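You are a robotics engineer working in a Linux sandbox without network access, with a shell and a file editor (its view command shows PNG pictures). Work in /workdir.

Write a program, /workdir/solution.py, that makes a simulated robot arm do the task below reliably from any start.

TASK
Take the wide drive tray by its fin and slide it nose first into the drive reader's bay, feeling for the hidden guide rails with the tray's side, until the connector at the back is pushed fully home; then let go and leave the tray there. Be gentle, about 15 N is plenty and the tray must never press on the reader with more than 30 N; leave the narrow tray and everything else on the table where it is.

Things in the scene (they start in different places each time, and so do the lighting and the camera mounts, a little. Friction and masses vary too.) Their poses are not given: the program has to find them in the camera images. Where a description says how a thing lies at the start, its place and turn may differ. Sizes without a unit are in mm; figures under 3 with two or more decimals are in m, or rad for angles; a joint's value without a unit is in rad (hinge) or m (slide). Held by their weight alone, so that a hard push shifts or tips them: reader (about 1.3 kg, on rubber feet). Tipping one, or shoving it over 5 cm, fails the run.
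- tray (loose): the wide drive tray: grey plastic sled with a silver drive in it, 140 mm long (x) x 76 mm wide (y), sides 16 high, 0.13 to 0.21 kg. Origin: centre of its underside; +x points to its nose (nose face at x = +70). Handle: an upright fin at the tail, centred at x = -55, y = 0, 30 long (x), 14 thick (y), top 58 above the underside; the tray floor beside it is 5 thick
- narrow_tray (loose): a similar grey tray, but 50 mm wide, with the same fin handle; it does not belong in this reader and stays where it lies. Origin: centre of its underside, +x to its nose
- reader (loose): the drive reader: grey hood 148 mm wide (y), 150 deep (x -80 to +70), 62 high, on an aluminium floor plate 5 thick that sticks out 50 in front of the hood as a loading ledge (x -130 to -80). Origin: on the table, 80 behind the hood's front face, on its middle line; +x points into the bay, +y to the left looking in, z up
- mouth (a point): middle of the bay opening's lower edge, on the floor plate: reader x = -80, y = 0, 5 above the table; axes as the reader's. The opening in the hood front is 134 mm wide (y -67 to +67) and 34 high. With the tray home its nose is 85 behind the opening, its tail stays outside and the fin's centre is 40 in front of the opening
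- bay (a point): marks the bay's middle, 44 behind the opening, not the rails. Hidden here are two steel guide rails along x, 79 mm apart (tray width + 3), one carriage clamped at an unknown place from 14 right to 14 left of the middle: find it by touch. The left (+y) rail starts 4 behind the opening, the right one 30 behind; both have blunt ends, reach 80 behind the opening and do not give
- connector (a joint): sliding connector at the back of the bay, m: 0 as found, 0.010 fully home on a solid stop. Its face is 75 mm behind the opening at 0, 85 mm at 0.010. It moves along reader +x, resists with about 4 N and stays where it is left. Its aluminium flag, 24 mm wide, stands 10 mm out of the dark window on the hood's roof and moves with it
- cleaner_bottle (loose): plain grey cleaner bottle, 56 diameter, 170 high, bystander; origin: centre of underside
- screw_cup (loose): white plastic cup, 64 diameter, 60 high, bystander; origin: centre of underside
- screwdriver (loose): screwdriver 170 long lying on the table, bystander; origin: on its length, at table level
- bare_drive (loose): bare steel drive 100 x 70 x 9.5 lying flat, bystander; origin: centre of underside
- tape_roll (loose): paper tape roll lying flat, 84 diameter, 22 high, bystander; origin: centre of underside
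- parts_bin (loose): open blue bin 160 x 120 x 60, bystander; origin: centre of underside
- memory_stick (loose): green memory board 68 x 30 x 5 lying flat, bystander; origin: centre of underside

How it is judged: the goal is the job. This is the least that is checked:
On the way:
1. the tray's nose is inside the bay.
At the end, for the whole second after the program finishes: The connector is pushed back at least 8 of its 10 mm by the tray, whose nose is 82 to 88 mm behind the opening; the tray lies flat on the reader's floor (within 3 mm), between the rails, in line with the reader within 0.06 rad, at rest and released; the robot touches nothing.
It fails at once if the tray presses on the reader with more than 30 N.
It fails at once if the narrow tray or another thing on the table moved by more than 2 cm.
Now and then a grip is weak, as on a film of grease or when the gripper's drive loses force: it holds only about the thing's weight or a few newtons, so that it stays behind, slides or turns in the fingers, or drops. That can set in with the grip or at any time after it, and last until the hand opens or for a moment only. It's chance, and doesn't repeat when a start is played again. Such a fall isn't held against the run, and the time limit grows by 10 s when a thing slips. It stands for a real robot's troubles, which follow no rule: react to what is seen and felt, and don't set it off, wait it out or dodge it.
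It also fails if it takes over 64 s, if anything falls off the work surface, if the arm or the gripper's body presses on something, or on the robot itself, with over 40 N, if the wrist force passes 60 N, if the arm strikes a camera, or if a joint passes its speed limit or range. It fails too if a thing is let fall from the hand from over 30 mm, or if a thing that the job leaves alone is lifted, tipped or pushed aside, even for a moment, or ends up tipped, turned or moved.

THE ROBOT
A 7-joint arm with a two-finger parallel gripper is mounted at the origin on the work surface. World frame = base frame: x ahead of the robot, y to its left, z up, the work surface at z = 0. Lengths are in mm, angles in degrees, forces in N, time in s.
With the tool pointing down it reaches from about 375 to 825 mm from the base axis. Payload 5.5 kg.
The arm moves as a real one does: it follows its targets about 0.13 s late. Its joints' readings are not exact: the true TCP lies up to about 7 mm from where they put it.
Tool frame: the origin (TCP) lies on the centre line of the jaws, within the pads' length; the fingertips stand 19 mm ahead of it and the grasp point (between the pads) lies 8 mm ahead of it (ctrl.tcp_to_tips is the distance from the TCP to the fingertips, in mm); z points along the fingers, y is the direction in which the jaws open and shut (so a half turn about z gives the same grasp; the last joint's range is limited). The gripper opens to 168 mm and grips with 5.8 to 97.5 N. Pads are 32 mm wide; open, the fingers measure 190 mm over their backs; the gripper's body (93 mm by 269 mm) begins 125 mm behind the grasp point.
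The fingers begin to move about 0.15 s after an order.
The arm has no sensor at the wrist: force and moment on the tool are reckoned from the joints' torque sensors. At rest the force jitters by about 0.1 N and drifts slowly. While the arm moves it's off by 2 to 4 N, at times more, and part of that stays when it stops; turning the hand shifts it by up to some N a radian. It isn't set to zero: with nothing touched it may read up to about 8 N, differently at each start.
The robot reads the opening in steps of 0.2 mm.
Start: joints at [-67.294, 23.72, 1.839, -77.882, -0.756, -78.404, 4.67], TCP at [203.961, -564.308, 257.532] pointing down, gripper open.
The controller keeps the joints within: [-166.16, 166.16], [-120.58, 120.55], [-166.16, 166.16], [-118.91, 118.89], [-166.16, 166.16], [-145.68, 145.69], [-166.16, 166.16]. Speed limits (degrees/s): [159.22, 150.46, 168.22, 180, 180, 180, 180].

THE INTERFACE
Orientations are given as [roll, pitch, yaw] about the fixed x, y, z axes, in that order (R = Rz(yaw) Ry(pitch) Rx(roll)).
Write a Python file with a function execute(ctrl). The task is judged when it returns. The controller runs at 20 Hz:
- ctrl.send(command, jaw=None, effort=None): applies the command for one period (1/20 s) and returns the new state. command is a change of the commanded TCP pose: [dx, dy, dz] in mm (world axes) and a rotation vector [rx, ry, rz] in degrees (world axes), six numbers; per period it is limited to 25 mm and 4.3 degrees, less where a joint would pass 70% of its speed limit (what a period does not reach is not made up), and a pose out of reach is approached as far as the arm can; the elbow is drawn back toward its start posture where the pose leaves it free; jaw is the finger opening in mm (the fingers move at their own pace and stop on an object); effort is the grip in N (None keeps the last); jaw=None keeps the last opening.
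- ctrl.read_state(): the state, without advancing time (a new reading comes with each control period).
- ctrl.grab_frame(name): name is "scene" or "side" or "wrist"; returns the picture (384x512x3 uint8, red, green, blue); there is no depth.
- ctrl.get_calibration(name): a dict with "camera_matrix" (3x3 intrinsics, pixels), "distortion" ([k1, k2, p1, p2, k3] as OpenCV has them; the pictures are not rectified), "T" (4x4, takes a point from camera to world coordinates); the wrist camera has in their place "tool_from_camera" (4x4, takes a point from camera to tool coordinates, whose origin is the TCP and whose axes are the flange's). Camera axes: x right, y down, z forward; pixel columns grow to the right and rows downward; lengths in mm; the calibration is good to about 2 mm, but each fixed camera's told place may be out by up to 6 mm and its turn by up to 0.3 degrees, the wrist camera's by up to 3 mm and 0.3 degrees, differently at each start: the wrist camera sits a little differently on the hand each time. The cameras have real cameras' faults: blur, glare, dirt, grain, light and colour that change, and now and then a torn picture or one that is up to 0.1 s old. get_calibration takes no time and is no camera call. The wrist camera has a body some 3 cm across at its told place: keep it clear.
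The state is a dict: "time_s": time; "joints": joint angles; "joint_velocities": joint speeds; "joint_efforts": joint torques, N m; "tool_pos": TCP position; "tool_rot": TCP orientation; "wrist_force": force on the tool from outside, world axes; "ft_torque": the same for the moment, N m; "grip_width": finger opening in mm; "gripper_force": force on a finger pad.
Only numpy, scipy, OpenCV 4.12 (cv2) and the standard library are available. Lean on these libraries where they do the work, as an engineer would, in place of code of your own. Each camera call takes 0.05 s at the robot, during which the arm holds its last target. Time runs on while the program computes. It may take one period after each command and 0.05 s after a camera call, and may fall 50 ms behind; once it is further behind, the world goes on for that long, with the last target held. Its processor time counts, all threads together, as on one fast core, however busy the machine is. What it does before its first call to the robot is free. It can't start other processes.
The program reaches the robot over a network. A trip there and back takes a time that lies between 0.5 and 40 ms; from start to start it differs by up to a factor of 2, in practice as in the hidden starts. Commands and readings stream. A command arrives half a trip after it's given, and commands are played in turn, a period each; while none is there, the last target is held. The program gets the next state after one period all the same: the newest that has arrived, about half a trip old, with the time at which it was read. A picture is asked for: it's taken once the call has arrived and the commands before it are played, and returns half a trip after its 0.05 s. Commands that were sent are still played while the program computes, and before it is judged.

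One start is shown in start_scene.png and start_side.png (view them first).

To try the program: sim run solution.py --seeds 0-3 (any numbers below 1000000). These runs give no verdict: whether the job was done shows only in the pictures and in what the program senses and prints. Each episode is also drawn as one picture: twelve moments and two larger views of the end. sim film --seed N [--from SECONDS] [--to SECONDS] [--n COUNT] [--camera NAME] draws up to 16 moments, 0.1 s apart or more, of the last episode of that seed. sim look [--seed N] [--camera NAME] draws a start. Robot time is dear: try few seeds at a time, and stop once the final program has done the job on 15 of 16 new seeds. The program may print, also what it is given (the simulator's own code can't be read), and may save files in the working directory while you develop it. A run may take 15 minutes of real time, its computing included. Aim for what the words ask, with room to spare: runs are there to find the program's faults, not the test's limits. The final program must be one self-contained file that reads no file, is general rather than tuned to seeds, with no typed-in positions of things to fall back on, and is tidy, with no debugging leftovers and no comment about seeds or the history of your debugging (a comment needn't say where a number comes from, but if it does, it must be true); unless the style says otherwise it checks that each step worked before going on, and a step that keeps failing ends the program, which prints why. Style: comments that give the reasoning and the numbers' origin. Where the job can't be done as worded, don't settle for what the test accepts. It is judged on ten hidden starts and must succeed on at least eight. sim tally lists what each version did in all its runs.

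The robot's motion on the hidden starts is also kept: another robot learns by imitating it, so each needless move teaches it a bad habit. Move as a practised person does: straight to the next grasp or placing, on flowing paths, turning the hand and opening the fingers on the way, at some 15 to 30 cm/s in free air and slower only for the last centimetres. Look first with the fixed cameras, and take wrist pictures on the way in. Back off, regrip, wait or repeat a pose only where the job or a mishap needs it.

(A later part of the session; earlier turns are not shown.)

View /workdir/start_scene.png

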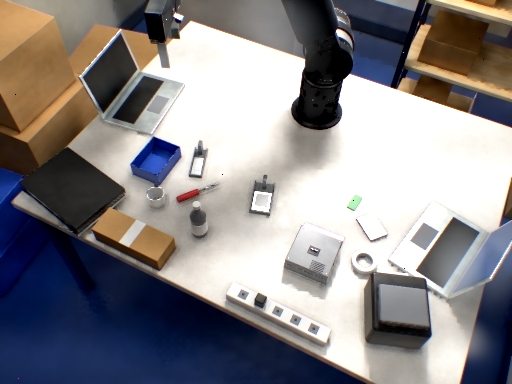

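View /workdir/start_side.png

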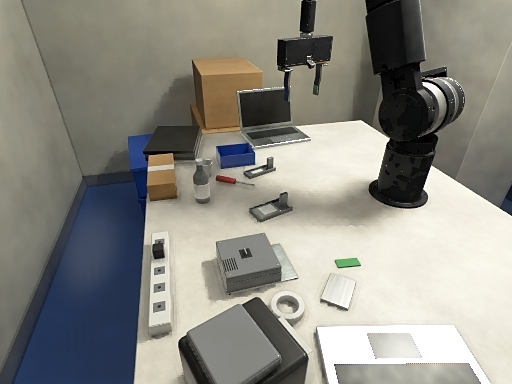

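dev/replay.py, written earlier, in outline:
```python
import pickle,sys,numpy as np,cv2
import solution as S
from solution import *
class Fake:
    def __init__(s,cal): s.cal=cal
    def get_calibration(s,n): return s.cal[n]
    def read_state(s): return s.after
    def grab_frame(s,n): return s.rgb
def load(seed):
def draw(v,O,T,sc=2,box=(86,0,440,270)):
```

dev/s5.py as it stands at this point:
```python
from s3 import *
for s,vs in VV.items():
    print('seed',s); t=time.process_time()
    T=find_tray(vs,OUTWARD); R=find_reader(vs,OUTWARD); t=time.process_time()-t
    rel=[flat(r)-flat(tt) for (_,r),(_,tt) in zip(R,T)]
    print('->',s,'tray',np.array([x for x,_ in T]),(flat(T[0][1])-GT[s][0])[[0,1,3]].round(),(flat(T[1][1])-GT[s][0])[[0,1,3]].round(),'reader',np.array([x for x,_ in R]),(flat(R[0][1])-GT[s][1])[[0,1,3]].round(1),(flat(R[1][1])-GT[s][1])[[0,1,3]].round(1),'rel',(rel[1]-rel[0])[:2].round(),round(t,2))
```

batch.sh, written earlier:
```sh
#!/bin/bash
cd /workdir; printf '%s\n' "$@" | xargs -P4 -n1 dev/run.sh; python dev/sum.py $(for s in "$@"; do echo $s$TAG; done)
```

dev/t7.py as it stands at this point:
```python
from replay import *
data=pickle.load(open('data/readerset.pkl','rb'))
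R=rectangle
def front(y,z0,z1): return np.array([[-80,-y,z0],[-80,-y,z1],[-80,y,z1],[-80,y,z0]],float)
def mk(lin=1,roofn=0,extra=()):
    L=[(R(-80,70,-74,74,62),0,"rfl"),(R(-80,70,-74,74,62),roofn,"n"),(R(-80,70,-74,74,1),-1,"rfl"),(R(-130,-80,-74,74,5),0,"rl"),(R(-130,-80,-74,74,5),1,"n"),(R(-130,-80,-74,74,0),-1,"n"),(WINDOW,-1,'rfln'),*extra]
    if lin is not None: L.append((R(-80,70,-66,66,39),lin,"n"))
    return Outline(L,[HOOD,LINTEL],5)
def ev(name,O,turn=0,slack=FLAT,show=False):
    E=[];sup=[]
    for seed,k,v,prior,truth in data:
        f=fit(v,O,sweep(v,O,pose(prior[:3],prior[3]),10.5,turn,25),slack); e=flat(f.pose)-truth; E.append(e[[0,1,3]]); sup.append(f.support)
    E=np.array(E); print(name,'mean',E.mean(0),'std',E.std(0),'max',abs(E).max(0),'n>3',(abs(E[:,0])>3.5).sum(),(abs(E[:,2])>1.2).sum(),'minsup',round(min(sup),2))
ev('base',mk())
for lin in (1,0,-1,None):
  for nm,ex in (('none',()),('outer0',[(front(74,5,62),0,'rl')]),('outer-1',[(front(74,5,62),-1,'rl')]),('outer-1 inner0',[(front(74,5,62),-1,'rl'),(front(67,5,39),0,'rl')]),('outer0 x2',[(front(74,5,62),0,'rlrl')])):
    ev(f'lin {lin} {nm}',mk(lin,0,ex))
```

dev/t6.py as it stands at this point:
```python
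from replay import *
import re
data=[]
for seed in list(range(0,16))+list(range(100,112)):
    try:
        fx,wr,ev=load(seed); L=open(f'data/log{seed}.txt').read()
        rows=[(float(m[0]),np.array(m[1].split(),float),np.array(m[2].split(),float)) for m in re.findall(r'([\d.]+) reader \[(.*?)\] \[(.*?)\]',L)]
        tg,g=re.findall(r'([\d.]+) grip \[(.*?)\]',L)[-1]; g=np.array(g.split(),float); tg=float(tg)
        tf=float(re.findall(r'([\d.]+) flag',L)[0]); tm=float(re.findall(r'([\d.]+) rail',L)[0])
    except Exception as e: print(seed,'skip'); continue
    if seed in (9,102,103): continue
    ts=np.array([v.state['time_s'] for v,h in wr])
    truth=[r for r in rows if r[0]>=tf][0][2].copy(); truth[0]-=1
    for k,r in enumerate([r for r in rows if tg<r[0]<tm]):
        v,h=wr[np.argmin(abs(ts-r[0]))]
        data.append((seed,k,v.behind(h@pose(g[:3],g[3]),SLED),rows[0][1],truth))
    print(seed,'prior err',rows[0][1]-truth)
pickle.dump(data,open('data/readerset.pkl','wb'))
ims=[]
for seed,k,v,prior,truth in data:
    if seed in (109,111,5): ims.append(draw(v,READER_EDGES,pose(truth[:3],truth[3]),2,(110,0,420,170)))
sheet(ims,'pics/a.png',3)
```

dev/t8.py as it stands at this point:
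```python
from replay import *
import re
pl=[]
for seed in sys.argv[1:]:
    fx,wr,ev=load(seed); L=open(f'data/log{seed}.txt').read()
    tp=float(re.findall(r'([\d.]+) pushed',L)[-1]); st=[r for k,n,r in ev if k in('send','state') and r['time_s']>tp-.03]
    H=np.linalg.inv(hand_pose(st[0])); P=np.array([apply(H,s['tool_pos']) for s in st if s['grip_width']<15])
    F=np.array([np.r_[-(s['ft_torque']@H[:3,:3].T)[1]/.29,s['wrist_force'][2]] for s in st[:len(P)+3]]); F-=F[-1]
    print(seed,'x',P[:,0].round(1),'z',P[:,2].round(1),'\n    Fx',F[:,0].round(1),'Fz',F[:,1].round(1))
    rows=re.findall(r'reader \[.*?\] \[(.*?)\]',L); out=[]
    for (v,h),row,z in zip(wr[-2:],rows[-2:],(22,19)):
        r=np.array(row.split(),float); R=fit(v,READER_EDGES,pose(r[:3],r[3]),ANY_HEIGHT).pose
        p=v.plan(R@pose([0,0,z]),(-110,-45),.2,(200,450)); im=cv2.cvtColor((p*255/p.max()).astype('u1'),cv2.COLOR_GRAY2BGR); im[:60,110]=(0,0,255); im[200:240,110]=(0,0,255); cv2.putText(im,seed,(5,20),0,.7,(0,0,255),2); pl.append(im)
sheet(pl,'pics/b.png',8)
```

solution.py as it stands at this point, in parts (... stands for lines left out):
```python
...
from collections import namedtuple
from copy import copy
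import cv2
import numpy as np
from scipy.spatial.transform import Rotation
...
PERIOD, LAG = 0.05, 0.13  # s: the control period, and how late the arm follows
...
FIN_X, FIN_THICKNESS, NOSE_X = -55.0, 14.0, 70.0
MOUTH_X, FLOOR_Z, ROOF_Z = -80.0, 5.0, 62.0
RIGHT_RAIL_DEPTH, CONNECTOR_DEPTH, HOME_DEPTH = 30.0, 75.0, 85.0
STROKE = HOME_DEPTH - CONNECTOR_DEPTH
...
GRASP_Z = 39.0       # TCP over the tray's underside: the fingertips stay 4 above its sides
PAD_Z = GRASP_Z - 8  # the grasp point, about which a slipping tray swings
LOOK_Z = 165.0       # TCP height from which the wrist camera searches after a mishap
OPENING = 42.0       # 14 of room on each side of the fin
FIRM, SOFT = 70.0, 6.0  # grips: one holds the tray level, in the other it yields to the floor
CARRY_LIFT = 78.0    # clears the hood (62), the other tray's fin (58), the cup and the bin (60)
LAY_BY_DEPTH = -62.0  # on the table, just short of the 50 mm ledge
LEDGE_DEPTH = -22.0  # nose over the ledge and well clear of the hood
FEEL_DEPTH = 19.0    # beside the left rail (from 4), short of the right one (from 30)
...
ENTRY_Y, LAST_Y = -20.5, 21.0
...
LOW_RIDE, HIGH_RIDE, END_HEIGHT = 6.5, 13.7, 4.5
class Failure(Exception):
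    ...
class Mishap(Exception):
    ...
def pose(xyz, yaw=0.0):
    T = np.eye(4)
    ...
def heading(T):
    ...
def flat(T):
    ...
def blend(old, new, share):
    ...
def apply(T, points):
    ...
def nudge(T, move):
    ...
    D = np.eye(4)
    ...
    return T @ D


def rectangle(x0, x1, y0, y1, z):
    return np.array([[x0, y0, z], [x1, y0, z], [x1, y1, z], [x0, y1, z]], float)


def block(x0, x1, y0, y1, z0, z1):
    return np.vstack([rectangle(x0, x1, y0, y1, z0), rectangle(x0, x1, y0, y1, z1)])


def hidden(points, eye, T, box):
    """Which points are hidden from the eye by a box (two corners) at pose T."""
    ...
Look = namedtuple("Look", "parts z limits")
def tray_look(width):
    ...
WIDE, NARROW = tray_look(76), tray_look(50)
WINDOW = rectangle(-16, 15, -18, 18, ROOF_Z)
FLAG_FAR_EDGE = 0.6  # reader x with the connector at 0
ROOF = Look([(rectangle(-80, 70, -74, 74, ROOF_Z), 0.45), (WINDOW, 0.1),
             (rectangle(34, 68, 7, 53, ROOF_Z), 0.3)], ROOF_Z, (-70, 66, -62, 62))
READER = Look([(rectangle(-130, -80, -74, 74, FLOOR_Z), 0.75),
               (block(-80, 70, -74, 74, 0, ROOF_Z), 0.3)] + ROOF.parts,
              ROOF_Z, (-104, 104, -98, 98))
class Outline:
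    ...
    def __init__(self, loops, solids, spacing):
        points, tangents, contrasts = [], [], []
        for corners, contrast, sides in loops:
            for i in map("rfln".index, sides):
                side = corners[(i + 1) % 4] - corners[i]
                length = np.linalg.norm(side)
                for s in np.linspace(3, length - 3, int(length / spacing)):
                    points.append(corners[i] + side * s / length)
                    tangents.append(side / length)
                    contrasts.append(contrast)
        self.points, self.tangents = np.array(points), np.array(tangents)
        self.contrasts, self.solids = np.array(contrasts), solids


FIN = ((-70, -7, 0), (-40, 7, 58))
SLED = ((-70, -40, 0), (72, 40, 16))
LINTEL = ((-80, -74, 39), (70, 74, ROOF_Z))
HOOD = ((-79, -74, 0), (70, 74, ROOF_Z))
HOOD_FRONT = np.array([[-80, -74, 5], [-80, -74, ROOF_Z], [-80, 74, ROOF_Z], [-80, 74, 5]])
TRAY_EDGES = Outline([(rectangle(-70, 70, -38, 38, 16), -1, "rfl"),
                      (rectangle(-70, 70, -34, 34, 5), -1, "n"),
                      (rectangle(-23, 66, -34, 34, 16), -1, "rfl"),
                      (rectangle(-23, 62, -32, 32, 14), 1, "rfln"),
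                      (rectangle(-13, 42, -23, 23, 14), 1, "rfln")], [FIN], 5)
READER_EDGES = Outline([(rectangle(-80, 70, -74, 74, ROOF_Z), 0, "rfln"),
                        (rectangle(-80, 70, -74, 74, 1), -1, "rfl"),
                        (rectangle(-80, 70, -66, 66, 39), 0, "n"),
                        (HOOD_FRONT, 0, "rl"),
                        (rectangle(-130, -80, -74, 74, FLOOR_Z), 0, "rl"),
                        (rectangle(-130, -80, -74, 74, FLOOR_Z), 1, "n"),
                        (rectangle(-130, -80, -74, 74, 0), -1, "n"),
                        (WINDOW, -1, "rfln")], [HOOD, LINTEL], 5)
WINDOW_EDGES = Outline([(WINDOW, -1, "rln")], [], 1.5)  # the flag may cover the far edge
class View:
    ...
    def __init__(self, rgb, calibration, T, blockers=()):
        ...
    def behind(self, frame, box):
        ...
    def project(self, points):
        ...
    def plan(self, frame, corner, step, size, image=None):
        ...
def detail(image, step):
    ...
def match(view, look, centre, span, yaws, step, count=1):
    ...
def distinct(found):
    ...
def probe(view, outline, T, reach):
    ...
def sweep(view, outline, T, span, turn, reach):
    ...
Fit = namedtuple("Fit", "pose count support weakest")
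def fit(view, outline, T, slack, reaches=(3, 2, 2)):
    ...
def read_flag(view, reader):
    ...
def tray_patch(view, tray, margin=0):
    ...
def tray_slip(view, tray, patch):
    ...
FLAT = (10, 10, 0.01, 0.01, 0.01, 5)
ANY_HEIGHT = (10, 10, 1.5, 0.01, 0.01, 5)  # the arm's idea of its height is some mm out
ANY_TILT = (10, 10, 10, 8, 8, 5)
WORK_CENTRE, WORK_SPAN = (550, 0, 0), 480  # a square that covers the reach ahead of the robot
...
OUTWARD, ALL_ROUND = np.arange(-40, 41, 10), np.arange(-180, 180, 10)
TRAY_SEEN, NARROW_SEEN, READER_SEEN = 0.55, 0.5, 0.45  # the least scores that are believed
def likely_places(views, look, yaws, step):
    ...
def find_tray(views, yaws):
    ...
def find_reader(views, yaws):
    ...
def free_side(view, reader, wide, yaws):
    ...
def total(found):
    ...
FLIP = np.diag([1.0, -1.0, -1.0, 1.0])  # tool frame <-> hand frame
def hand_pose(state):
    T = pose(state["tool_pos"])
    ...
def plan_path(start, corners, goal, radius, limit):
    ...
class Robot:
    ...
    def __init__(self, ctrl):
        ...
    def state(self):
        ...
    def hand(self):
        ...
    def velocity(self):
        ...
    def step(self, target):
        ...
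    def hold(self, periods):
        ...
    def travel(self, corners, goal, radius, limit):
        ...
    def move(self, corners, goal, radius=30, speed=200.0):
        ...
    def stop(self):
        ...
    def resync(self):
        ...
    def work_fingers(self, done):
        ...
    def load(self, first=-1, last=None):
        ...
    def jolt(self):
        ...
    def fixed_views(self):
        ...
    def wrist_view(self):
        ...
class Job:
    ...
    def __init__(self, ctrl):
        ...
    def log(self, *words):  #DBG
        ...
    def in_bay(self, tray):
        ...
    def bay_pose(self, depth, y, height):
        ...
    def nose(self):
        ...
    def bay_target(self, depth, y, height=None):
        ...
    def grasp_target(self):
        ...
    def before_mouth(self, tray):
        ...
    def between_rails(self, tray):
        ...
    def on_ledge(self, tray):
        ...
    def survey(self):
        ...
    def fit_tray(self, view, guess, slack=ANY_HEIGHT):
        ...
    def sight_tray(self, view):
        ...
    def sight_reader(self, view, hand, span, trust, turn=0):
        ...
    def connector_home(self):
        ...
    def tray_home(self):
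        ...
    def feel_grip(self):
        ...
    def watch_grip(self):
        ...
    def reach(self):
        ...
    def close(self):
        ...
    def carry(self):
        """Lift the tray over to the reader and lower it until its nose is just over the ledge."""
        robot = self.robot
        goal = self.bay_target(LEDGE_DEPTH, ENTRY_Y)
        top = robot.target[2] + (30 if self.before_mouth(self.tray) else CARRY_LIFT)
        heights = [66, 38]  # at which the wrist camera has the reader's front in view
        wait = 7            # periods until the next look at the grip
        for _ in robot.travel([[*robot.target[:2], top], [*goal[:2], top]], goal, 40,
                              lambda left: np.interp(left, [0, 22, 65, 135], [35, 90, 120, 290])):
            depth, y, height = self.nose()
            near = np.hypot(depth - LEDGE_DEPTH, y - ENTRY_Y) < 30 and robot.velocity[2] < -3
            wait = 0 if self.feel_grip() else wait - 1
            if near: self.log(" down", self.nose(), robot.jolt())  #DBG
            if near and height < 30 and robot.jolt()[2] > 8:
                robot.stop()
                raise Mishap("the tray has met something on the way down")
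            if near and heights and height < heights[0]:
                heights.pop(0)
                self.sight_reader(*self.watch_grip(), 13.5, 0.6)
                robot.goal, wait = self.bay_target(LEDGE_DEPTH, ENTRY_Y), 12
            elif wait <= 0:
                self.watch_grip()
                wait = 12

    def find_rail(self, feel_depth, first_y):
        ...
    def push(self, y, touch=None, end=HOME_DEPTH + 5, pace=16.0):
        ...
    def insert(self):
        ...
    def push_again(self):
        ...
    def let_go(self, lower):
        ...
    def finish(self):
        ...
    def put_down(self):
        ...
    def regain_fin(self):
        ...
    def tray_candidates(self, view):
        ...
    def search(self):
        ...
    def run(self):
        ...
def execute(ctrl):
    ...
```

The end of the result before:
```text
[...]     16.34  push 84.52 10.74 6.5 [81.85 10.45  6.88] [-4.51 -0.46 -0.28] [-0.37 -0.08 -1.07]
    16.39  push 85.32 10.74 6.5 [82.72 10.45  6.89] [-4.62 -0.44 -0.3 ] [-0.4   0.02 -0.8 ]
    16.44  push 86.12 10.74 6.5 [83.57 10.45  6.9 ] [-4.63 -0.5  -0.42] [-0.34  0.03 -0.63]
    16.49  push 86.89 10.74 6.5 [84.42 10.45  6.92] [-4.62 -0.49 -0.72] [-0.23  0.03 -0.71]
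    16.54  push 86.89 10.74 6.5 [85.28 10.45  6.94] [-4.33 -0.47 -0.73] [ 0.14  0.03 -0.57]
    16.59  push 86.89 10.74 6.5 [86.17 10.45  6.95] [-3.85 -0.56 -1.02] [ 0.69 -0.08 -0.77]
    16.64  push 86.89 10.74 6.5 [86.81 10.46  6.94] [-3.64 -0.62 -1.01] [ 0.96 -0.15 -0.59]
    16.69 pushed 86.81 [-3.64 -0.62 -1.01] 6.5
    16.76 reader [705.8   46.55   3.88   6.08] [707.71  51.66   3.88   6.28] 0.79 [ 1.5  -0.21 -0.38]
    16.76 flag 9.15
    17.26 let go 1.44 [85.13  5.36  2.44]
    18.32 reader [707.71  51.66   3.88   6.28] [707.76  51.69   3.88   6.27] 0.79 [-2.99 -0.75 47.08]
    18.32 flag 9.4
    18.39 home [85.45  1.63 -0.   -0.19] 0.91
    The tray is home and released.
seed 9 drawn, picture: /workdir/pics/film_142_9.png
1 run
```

```bash
cd /workdir && sed -i 's/^for seed in list(range(0,16))+list(range(100,112)):/import glob\nfor seed in sorted(f[6:-4] for f in glob.glob("data\/r[0-9]*.pkl")):/; s/if seed in (9,102,103)/if seed in ("9","102","7c") or seed[-1] in "abcdef"/; s/if seed in (109,111,5)/if seed in ("9n","230")/' dev/t6.py && python dev/t6.py | wc -l && cat > dev/t7.py <<'E'
from replay import *
from multiprocessing import Pool
data=pickle.load(open('data/readerset.pkl','rb'))
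R=rectangle
def front(y,z0,z1,x=-80): return np.array([[x,-y,z0],[x,-y,z1],[x,y,z1],[x,y,z0]],float)
def mk(lin=1,extra=(),ledge=0,roof=0):
    L=[(R(-80,70,-74,74,62),roof,"rfl"),(R(-80,70,-74,74,62),0,"n"),(R(-80,70,-74,74,1),-1,"rfl"),(R(-130,-80,-74,74,5),ledge,"rl"),(R(-130,-80,-74,74,5),1,"n"),(R(-130,-80,-74,74,0),-1,"n"),(WINDOW,-1,'rfln'),*extra]
    if lin is not None: L.append((R(-80,70,-66,66,39),lin,"n"))
    return Outline(L,[HOOD,LINTEL],5)
def ev(a):
    name,O,span=a; E=[];who=[]
    for seed,k,v,prior,truth in data:
      for off in ((0,0),(3,-4),(-2,5)):
        f=fit(v,O,sweep(v,O,pose(prior[:3]+[*off,0],prior[3]),span,0,int(2*span+4)),FLAT); e=flat(f.pose)-truth; E.append(e[[0,1,3]]); who.append((seed,k))
    E=np.array(E); return f"{name} mean {E.mean(0)} std {E.std(0)} max {abs(E).max(0)} x>3.5 {(abs(E[:,0])>3.5).sum()} y>3.5 {(abs(E[:,1])>3.5).sum()} of {len(E)} {sorted({w for w,e in zip(who,E) if abs(e[1])>3.5})[:6]}"
o=(front(74,5,62),0,'rl'); i=(front(67,5,39),0,'rl'); ledge2=(R(-130,-80,-74,74,5),0,"rl"); ln=(R(-130,-80,-74,74,5),1,"n")
V=[('old',mk(1)),('outer',mk(0,[o])),('outer lin1',mk(1,[o])),('outer inner',mk(0,[o,i])),('outer inner lin1',mk(1,[o,i])),('outer ledge2',mk(0,[o,ledge2])),('outer inner ledge2',mk(0,[o,i,ledge2])),('outer ledge2 ln',mk(0,[o,ledge2,ln])),('outer lin1 ledge2 ln',mk(1,[o,ledge2,ln])),('outer roof-1',mk(0,[o],0,-1)),('outer-low',mk(0,[(front(74,30,62),0,'rl')])),('outer inner ledge2 ln',mk(0,[o,i,ledge2,ln]))]
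if __name__=='__main__':
    with Pool(4) as p:
        for r in p.map(ev,[(n,O,13.5) for n,O in V]): print(r)
E
python dev/t7.py
```

View /workdir/pics/a.png

```text
47
old mean [-0.43  0.82  0.06] std [2.21 1.51 0.45] max [16.35 10.09  1.18] x>3.5 40 y>3.5 17 of 396 [('0', 1), ('11', 0), ('11', 1), ('200', 1), ('227', 0), ('230', 0)]
outer mean [-0.08  0.54 -0.01] std [1.75 1.22 0.44] max [7.52 6.38 1.35] x>3.5 25 y>3.5 13 of 396 [('0', 0), ('0', 2), ('101', 1), ('480', 1), ('6', 1), ('9n', 0)]
outer lin1 mean [-0.03  0.52 -0.02] std [1.39 1.18 0.43] max [6.32 6.37 1.15] x>3.5 14 y>3.5 11 of 396 [('0', 0), ('0', 2), ('480', 1), ('6', 1), ('9n', 0), ('9n', 1)]
outer inner mean [-0.18  0.83  0.06] std [1.71 1.14 0.46] max [7.37 7.1  1.34] x>3.5 25 y>3.5 8 of 396 [('0', 2), ('101', 1), ('111', 0), ('5', 2), ('6', 1), ('9n', 0)]
outer inner lin1 mean [-0.13  0.83  0.07] std [1.42 1.   0.44] max [6.7  5.14 1.2 ] x>3.5 16 y>3.5 5 of 396 [('0', 2), ('101', 1), ('111', 0), ('6', 1), ('9n', 0)]
outer ledge2 mean [-0.14  0.69 -0.02] std [1.83 1.2  0.43] max [7.52 7.82 1.46] x>3.5 29 y>3.5 12 of 396 [('0', 0), ('0', 1), ('0', 2), ('101', 1), ('11', 1), ('480', 1)]
outer inner ledge2 mean [-0.19  0.93  0.06] std [1.71 1.1  0.45] max [7.04 6.21 1.48] x>3.5 26 y>3.5 11 of 396 [('0', 0), ('101', 1), ('104', 0), ('111', 0), ('14', 2), ('200', 1)]
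outer ledge2 ln mean [-0.06  0.75  0.05] std [1.14 1.26 0.45] max [6.57 7.82 1.21] x>3.5 5 y>3.5 14 of 396 [('0', 0), ('0', 1), ('0', 2), ('11', 1), ('111', 0), ('480', 1)]
outer lin1 ledge2 ln mean [-0.09  0.74  0.03] std [0.96 1.28 0.44] max [5.98 7.74 1.12] x>3.5 2 y>3.5 14 of 396 [('0', 0), ('0', 1), ('0', 2), ('11', 1), ('480', 1), ('6', 1)]
outer roof-1 mean [-0.06  0.48 -0.01] std [1.72 1.31 0.44] max [7.52 9.25 1.15] x>3.5 24 y>3.5 13 of 396 [('0', 0), ('0', 2), ('101', 1), ('306h', 2), ('5', 2), ('6', 1)]
outer-low mean [ 0.11  0.65 -0.  ] std [1.65 1.03 0.42] max [6.71 7.23 1.42] x>3.5 22 y>3.5 5 of 396 [('11', 1), ('480', 1), ('6', 1), ('9n', 0)]
outer inner ledge2 ln mean [-0.13  0.97  0.1 ] std [1.08 1.01 0.45] max [6.6  6.13 1.21] x>3.5 4 y>3.5 6 of 396 [('0', 0), ('11', 1), ('111', 0), ('480', 1), ('6', 1)]
```

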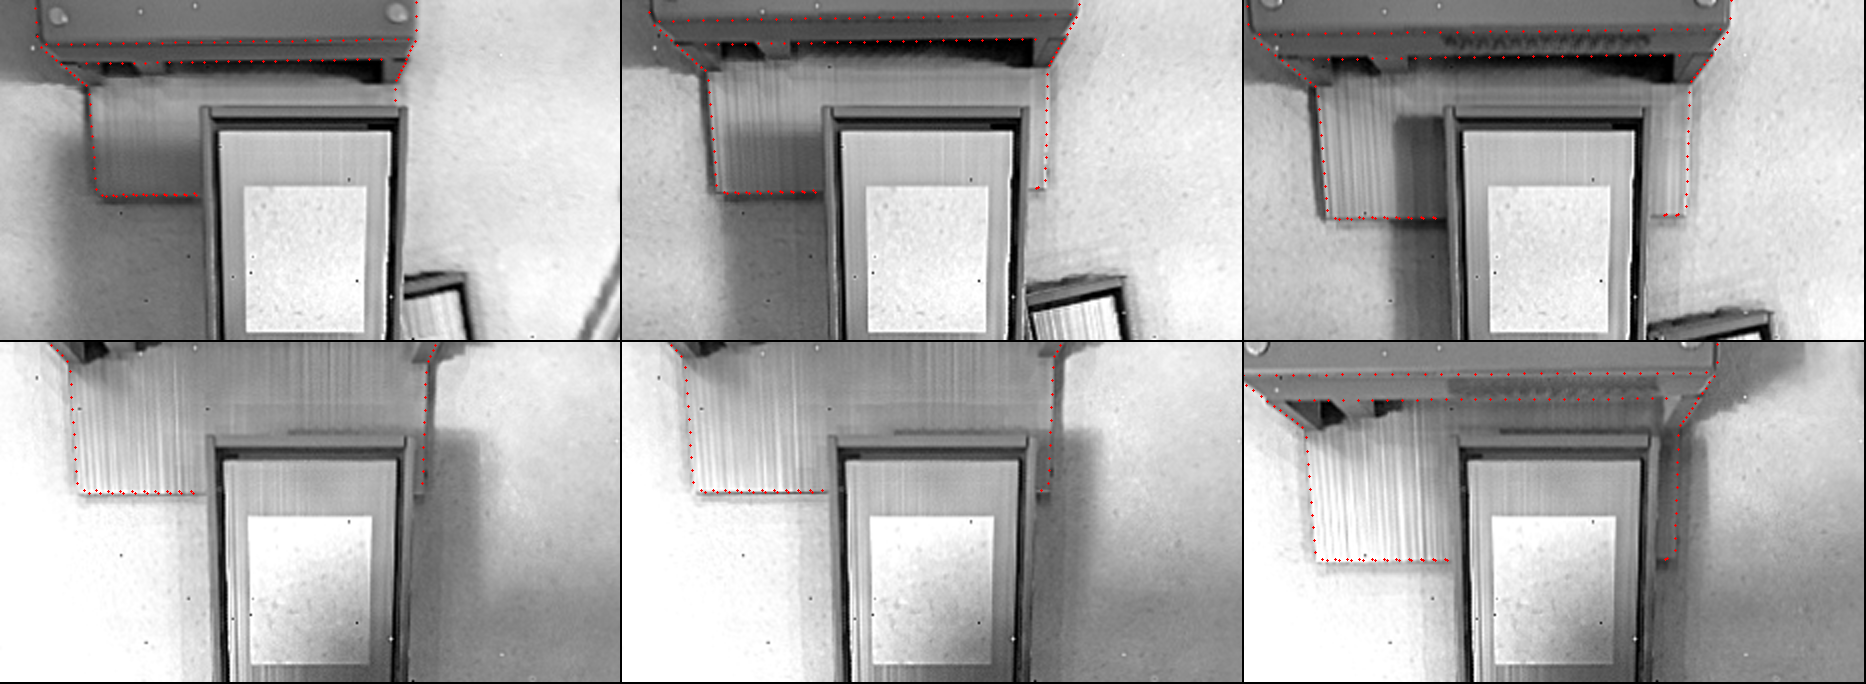

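```bash
cd /workdir && python - <<'E'
import re
s=open('dev/t7.py').read()
s=re.sub(r"V=\[.*\n","ol=(front(74,30,62),0,'rl')\nV=[('o i ln',mk(0,[o,i,ln])),('o i ln lin1',mk(1,[o,i,ln])),('ol i ln',mk(0,[ol,i,ln])),('ol i ln lin1',mk(1,[ol,i,ln])),('ol ln lin1',mk(1,[ol,ln])),('ol ln',mk(0,[ol,ln])),('o i ln roof-1',mk(0,[o,i,ln],0,-1)),('o i ln ln',mk(0,[o,i,ln,ln]))]\n",s)
open('dev/t7.py','w').write(s)
E
python dev/t7.py
```

```text
o i ln mean [-0.14  0.88  0.11] std [1.08 0.97 0.46] max [6.71 5.17 1.29] x>3.5 4 y>3.5 4 of 396 [('0', 2), ('111', 0), ('6', 1)]
o i ln lin1 mean [-0.18  0.85  0.09] std [0.98 1.02 0.43] max [6.34 6.31 1.18] x>3.5 3 y>3.5 4 of 396 [('0', 2), ('480', 1), ('6', 1)]
ol i ln mean [-0.07  1.08  0.17] std [1.15 0.97 0.46] max [6.83 5.77 1.17] x>3.5 6 y>3.5 3 of 396 [('111', 0), ('480', 1)]
ol i ln lin1 mean [-0.08  1.02  0.15] std [1.02 1.   0.46] max [6.35 5.84 1.27] x>3.5 4 y>3.5 2 of 396 [('111', 0), ('480', 1)]
ol ln lin1 mean [-0.01  0.73  0.05] std [1.06 1.09 0.45] max [6.35 5.99 1.14] x>3.5 4 y>3.5 8 of 396 [('11', 1), ('111', 0), ('480', 1), ('6', 1), ('9n', 0), ('9n', 1)]
ol ln mean [0.08 0.81 0.09] std [1.13 1.06 0.45] max [6.71 5.86 1.16] x>3.5 5 y>3.5 9 of 396 [('11', 1), ('111', 0), ('480', 1), ('6', 1), ('9n', 0), ('9n', 1)]
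o i ln roof-1 mean [-0.14  0.88  0.12] std [1.08 0.91 0.46] max [6.65 5.17 1.31] x>3.5 4 y>3.5 3 of 396 [('0', 2), ('111', 0), ('6', 1)]
o i ln ln mean [-0.26  0.86  0.12] std [0.97 1.01 0.46] max [6.47 6.28 1.2 ] x>3.5 1 y>3.5 5 of 396 [('0', 2), ('111', 0), ('480', 1), ('6', 1)]
```

```bash
cd /workdir && python - <<'E'
s=open('solution.py').read()
def rep(a,b,n=1):
    global s
    assert s.count(a)==n,(a,s.count(a))
    s=s.replace(a,b)
rep('''HOOD_FRONT = np.array([[-80, -74, 5], [-80, -74, ROOF_Z], [-80, 74, ROOF_Z], [-80, 74, 5]])
''','')
rep('''def block(''','''def upright(x, y0, y1, z0, z1):
    return np.array([[x, y0, z0], [x, y0, z1], [x, y1, z1], [x, y1, z0]], float)


def block(''')
rep('''                        (HOOD_FRONT, 0, "rl"),
''','''                        (upright(-80, -74, 74, FLOOR_Z, ROOF_Z), 0, "rl"),
                        (upright(-80, -67, 67, FLOOR_Z, 39), 0, "rl"),
''')
rep('''                        (rectangle(-130, -80, -74, 74, FLOOR_Z), 1, "n"),
''','''                        # Counted twice: the hood's two front edges are easily mixed up.
                        (rectangle(-130, -80, -74, 74, FLOOR_Z), 1, "nn"),
''')
rep("near = np.hypot(depth - LEDGE_DEPTH, y - ENTRY_Y) < 30 and robot.velocity[2] < -3","near = abs(depth - LEDGE_DEPTH) < 10 and abs(y - ENTRY_Y) < 30 and robot.velocity[2] < 3")
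open('solution.py','w').write(s)
E
python dev/s5.py > data/s5.txt
python - <<'E'
import re,numpy as np
L=open('/workdir/data/s5.txt').read()
C=[np.array([x.split(',') for x in re.findall(r'array\(\[(.*?)\]\)',l)],float) for l in re.findall('reader cand.*',L)]
b=np.array([c[c.sum(1).argmax()] for c in C]); m=[np.sort(c.sum(1))[-1]-np.sort(c.sum(1))[-2] for c in C]
print(np.sort(b[:,0])[:6],np.sort(b[:,1])[:6],np.sort(m)[:6])
E=np.array([x.split() for x in re.findall(r'reader \[.*?\] \[(.*?)\]',L)],float); print(np.sort(abs(E),0)[-3:])
E
TAG=h EXTRA=dev/fault3.py dev/batch.sh 9; grep -E ' reader \[' data/log9h.txt;  sed -n '/def carry/,/def find_rail/p' solution.py
```

```text
[0.47 0.52 0.53 0.55 0.56 0.57] [0.35 0.44 0.5  0.56 0.57 0.58] [0.2  0.24 0.3  0.32 0.36 0.37]
[[1.1 0.6 1.2]
 [1.3 1.2 1.8]
 [1.5 3.4 6.8]]
== seed 9: ran (21.49 s, 0.17 s of it while the program computed) {'wrist_N': 11.05, 'joint_speed': 0.24}
     Gripping afresh: injected.
     10.37 again [2.49 1.11 2.06 0.03] 0.84 0.72 202;     15.50 rail 7.74 [-0.58 -3.35  0.07];     17.70 met 75.41;     18.45 pushed 86.36 [-3.94  0.18  2.18] 4.76;     18.52 flag 9.9;     19.98 flag 9.9;
     FINAL nose [85.9   6.13  5.    0.22] 0.77 reader moved [ 0.56 -2.69 -0.    1.9 ]
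     6.09 reader [697.38  45.88   3.85   6.44] [707.17  50.52   3.85   6.78] 0.58 [ -0.19  82.51 -88.03]
     6.42 reader [703.25  48.66   3.85   6.64] [706.66  51.64   3.85   6.76] 0.56 [ 19.69   1.63 -90.54]
     7.23 reader [705.3   50.45   3.85   6.71] [706.14  51.15   3.85   6.34] 0.47 [60.72  7.96  0.74]
    11.62 reader [705.72  50.8    3.85   6.53] [705.44  51.19   3.85   6.16] 0.56 [ 68.01  12.96 -44.27]
    11.73 reader [705.55  51.04   3.85   6.31] [705.62  51.12   3.85   5.99] 0.56 [ -1.73  -3.07 -51.21]
    12.45 reader [705.6   51.09   3.85   6.12] [705.97  51.45   3.85   6.34] 0.5 [55.16 16.2  -2.5 ]
    18.52 reader [705.78  51.27   3.85   6.23] [706.71  51.75   3.85   6.42] 0.74 [ 1.46 -0.13 -1.02]
    19.98 reader [706.71  51.75   3.85   6.42] [707.54  51.86   3.85   6.42] 0.79 [-2.99 -0.33 47.05]
    def carry(self):
        """Lift the tray over to the reader and lower it until its nose is just over the ledge."""
        robot = self.robot
        goal = self.bay_target(LEDGE_DEPTH, ENTRY_Y)
        top = robot.target[2] + (30 if self.before_mouth(self.tray) else CARRY_LIFT)
        heights = [66, 38]  # at which the wrist camera has the reader's front in view
        wait = 7            # periods until the next look at the grip
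        for _ in robot.travel([[*robot.target[:2], top], [*goal[:2], top]], goal, 40,
                              lambda left: np.interp(left, [0, 22, 65, 135], [35, 90, 120, 290])):
            depth, y, height = self.nose()
            near = abs(depth - LEDGE_DEPTH) < 10 and abs(y - ENTRY_Y) < 30 and robot.velocity[2] < 3
            wait = 0 if self.feel_grip() else wait - 1
            if near: self.log(" down", self.nose(), robot.jolt())  #DBG
            if near and height < 30 and robot.jolt()[2] > 8:
                robot.stop()
                raise Mishap("the tray has met something on the way down")
            if near and heights and height < heights[0]:
                heights.pop(0)
                self.sight_reader(*self.watch_grip(), 13.5, 0.6)
                robot.goal, wait = self.bay_target(LEDGE_DEPTH, ENTRY_Y), 12
            elif wait <= 0:
                self.watch_grip()
                wait = 12

    def find_rail(self, feel_depth, first_y):
```

```bash
cd /workdir && sed -i 's/and robot.velocity\[2\] < 3$/and robot.velocity[2] < 0/' solution.py && cp solution.py dev/debug.py && python - <<'E'
import re,ast
s=''.join(l for l in open('dev/debug.py') if '#DBG' not in l)
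s=re.sub(r'\n\n\n(    # ----)',r'\n\n\1',s)
open('solution.py','w').write(s)
t=ast.parse(s)
names={n.id for n in ast.walk(t) if isinstance(n,ast.Name) and isinstance(n.ctx,ast.Load)}|{n.attr for n in ast.walk(t) if isinstance(n,ast.Attribute)}
defs={n.name for n in ast.walk(t) if isinstance(n,(ast.FunctionDef,ast.ClassDef))}|{n.id for n in ast.walk(t) if isinstance(n,ast.Name) and isinstance(n.ctx,ast.Store)}
print('unused',defs-names, len(s.split('\n')),'lines', max(map(len,s.split('\n'))))
E
sed -n '/def push(self/,/# ---- after a mishap/p' solution.py; md5sum solution.py; (for r in 700-701 702-703 704-705 706-707; do sim run solution.py --seeds $r > data/final_$r.txt 2>&1 & done; wait); cat data/final_70[0-6]*.txt | grep -v 'printed:\|2 run' | sed 's/(forces smoothed.*limit)//'
```

```text
unused {'execute', '_', '__init__'} 1070 lines 100
    def push(self, y, touch=None, end=HOME_DEPTH + 5, pace=16.0):
        """Slide in from the present depth, centred on y, and press the connector at this pace.

        The reader slides on its feet at 4 to 6 N (measured), little more than the connector
        takes, so the solid stop may not be felt. Unless the depths of the touch and the end are
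        given, the push therefore ends one stroke after it feels the connector. During the stroke
        the tray sinks: its friction on the connector then presses the reader onto its feet.
        Returns False if the tray is blocked early.
        """
        robot = self.robot
        zero = robot.load(-8, -3)
        depth, height, speed = self.nose()[0], self.ride, 0.0
        patience = 6  # periods for the arm to catch up with the end of the push
        while patience:
            self.feel_grip()
            (at, side, _), load, jolt = self.nose(), robot.load() - zero, robot.jolt()
            if at < CONNECTOR_DEPTH - 10:
                if jolt[0] < -3:  # more than the friction of setting off along the rail
                    robot.stop()
                    return False
            elif touch is None and jolt[0] < -2.2:  # about half the connector's 4 N
                touch, end = at, at + STROKE - self.connector + 1.2
            if at > end - 0.7 or load[0] < -11 or load[2] > 14:
                break
            speed = min(speed + 8, np.interp(depth, [32, 42, 58, 69], [24, 45, 45, pace]))
            advance = min(speed * PERIOD, end - depth)
            depth += advance
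            patience -= advance <= 0
            if jolt[2] > 4 or load[2] > 7:  # something has come up under the tray
                height = min(height + 1, HIGH_RIDE + 1)
            elif touch is not None and depth > touch - 2:
                height = max(height - advance * (self.ride - END_HEIGHT) / STROKE, END_HEIGHT)
            # Stay near the left rail, whose place is known, until past the right one's blunt
            # end, and steer against the drift that the joints' friction causes. Then give way.
            early = np.interp(depth, [38, 60], [1, 0])
            bias = early * (0.9 + np.clip(y + 1.2 - side, 0, 1.2))
            y += 0.04 * (1 - early) * (load[1] - np.clip(load[1], -1.5, 1.5))
            robot.step(self.bay_target(depth, y + bias, height))
        robot.stop()
        self.pushes += 1
        if touch is not None:
            self.connector = min(self.connector + at - touch, STROKE)
        return True

    def insert(self):
        """From the ledge, enter on the right, find the left rail and push the tray home."""
        robot = self.robot
        start = FEEL_DEPTH, ENTRY_Y
        for _ in range(3):
            rail = self.find_rail(*start)
            if rail is not None and self.push(rail - 1.5):  # the rails leave 3 of play
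                return
            depth, y, _ = self.nose()
            if rail is not None and depth < RIGHT_RAIL_DEPTH + 12:
                print("The tray has met the right rail's end; feeling for the left rail again.")
                start = depth - 10, y - 4
                robot.move([], self.bay_target(*start))
            else:
                print("The tray has not found its way between the rails; backing out.")
                robot.move([self.bay_target(-10, min(y, LAST_Y) - 1)[:3]],
                           self.bay_target(LEDGE_DEPTH, ENTRY_Y), 8, 80)
                self.sight_reader(*self.watch_grip(), 9, 0.8, 2)
                start = FEEL_DEPTH, ENTRY_Y
        raise Mishap("the tray does not go in between the rails")

    def push_again(self):
        """Take a short run-up between the rails and push, going by the flag and not by feel.

        A brisker pace and a steeper sinking both help to keep the reader from sliding.
        """
        robot = self.robot
        depth, y, _ = self.nose()
        touch = CONNECTOR_DEPTH + self.connector
        self.ride = max(self.ride, 11)
        start = self.bay_target(min(depth, touch - 4), y)
        robot.move([self.bay_target(depth, y, 9)[:3]], start, 2)  # off the floor first
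        robot.hold(6)  # for a clean force baseline
        if not self.push(y, touch, HOME_DEPTH + 3, 30.0):  # the seen depth may be 3 out
            raise Mishap("the tray is blocked between the rails")

    def let_go(self, lower):
        """Ease the grip, lower the tray by up to this much until it rests, and open."""
        robot = self.robot
        robot.effort = SOFT
        robot.work_fingers(lambda s: s["gripper_force"] < 3 * SOFT)
        zero = robot.load(-2)[2]
        for _ in range(int(lower)):
            robot.step(robot.target - [0, 0, 1, 0])
            if robot.load()[2] - zero > 3:
                break
        self.tray, self.grip = robot.hand @ self.grip, None
        robot.jaw = OPENING
        robot.work_fingers(lambda s: s["grip_width"] > FIN_THICKNESS + 10)

    def finish(self):
        """Check the flag, let go, lift the hand clear and check the flag and the tray."""
        while not self.connector_home() and self.pushes < 5:
            if self.nose()[0] > CONNECTOR_DEPTH + self.connector + 3:
                raise Mishap("the tray has stayed behind the fingers")
            if self.pushes == 3:
                raise Mishap("three pushes have not brought the connector home")
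            print("The connector is %.1f mm in; pushing again." % self.connector)
            self.push_again()
        self.let_go(self.nose()[2] + 2.5)  # the floor may lie 2 lower than expected
        self.robot.move([], self.robot.target + [0, 0, 70, 0])
        if not self.connector_home():
            raise Failure("the connector is only %.1f mm in" % self.connector)
        if not self.tray_home():
            raise Failure("the connector is home, but the tray is not seen to be")

    # ---- after a mishap
d0c4fcf53b694bc3fc5e2cdf6c2a8aaa  solution.py
seed 700: ran (16.95 s, 0.18 s of it while the program computed)
  peaks : {'wrist_N': 8.81, 'joint_speed': 0.19}
    Stopped: the connector is home, but the tray is not seen to be.
seed 701: ran (17.38 s, 0.17 s of it while the program computed)
  peaks : {'wrist_N': 9.23, 'joint_speed': 0.36}
    The tray is home and released.
seed 700 drawn, picture: /workdir/pics/film_150_700.png
seed 701 drawn, picture: /workdir/pics/film_150_701.png
seed 702: ran (14.96 s, 0.18 s of it while the program computed)
  peaks : {'wrist_N': 8.78, 'joint_speed': 0.51}
    The tray is home and released.
seed 703: ran (14.77 s, 0.17 s of it while the program computed)
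  peaks : {'wrist_N': 11.61, 'joint_speed': 0.49}
    The tray is home and released.
seed 702 drawn, picture: /workdir/pics/film_151_702.png
seed 703 drawn, picture: /workdir/pics/film_151_703.png
seed 704: ran (15.35 s, 0.21 s of it while the program computed)
  peaks : {'wrist_N': 8.93, 'joint_speed': 0.4}
    The tray is home and released.
seed 705: ran (16.79 s, 0.16 s of it while the program computed)
  peaks : {'wrist_N': 10.36, 'joint_speed': 0.48}
    The tray is home and released.
seed 704 drawn, picture: /workdir/pics/film_153_704.png
seed 705 drawn, picture: /workdir/pics/film_153_705.png
seed 706: ran (17.37 s, 0.18 s of it while the program computed)
  peaks : {'wrist_N': 9.04, 'joint_speed': 0.2}
    The tray is home and released.
seed 707: ran (31.46 s, 0.48 s of it while the program computed)
  peaks : {'wrist_N': 8.26, 'joint_speed': 0.25}
    The connector is 0.2 mm in; pushing again.
    The connector is 0.2 mm in; pushing again.
    Gripping afresh: three pushes have not brought the connector home.
    Gripping afresh: the tray has stayed behind the fingers.
    Stopped: the connector is only 0.0 mm in.
seed 706 drawn, picture: /workdir/pics/film_148_706.png
seed 707 drawn, picture: /workdir/pics/film_148_707.png
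```

View /workdir/pics/film_150_700.png

View /workdir/pics/film_148_707.png

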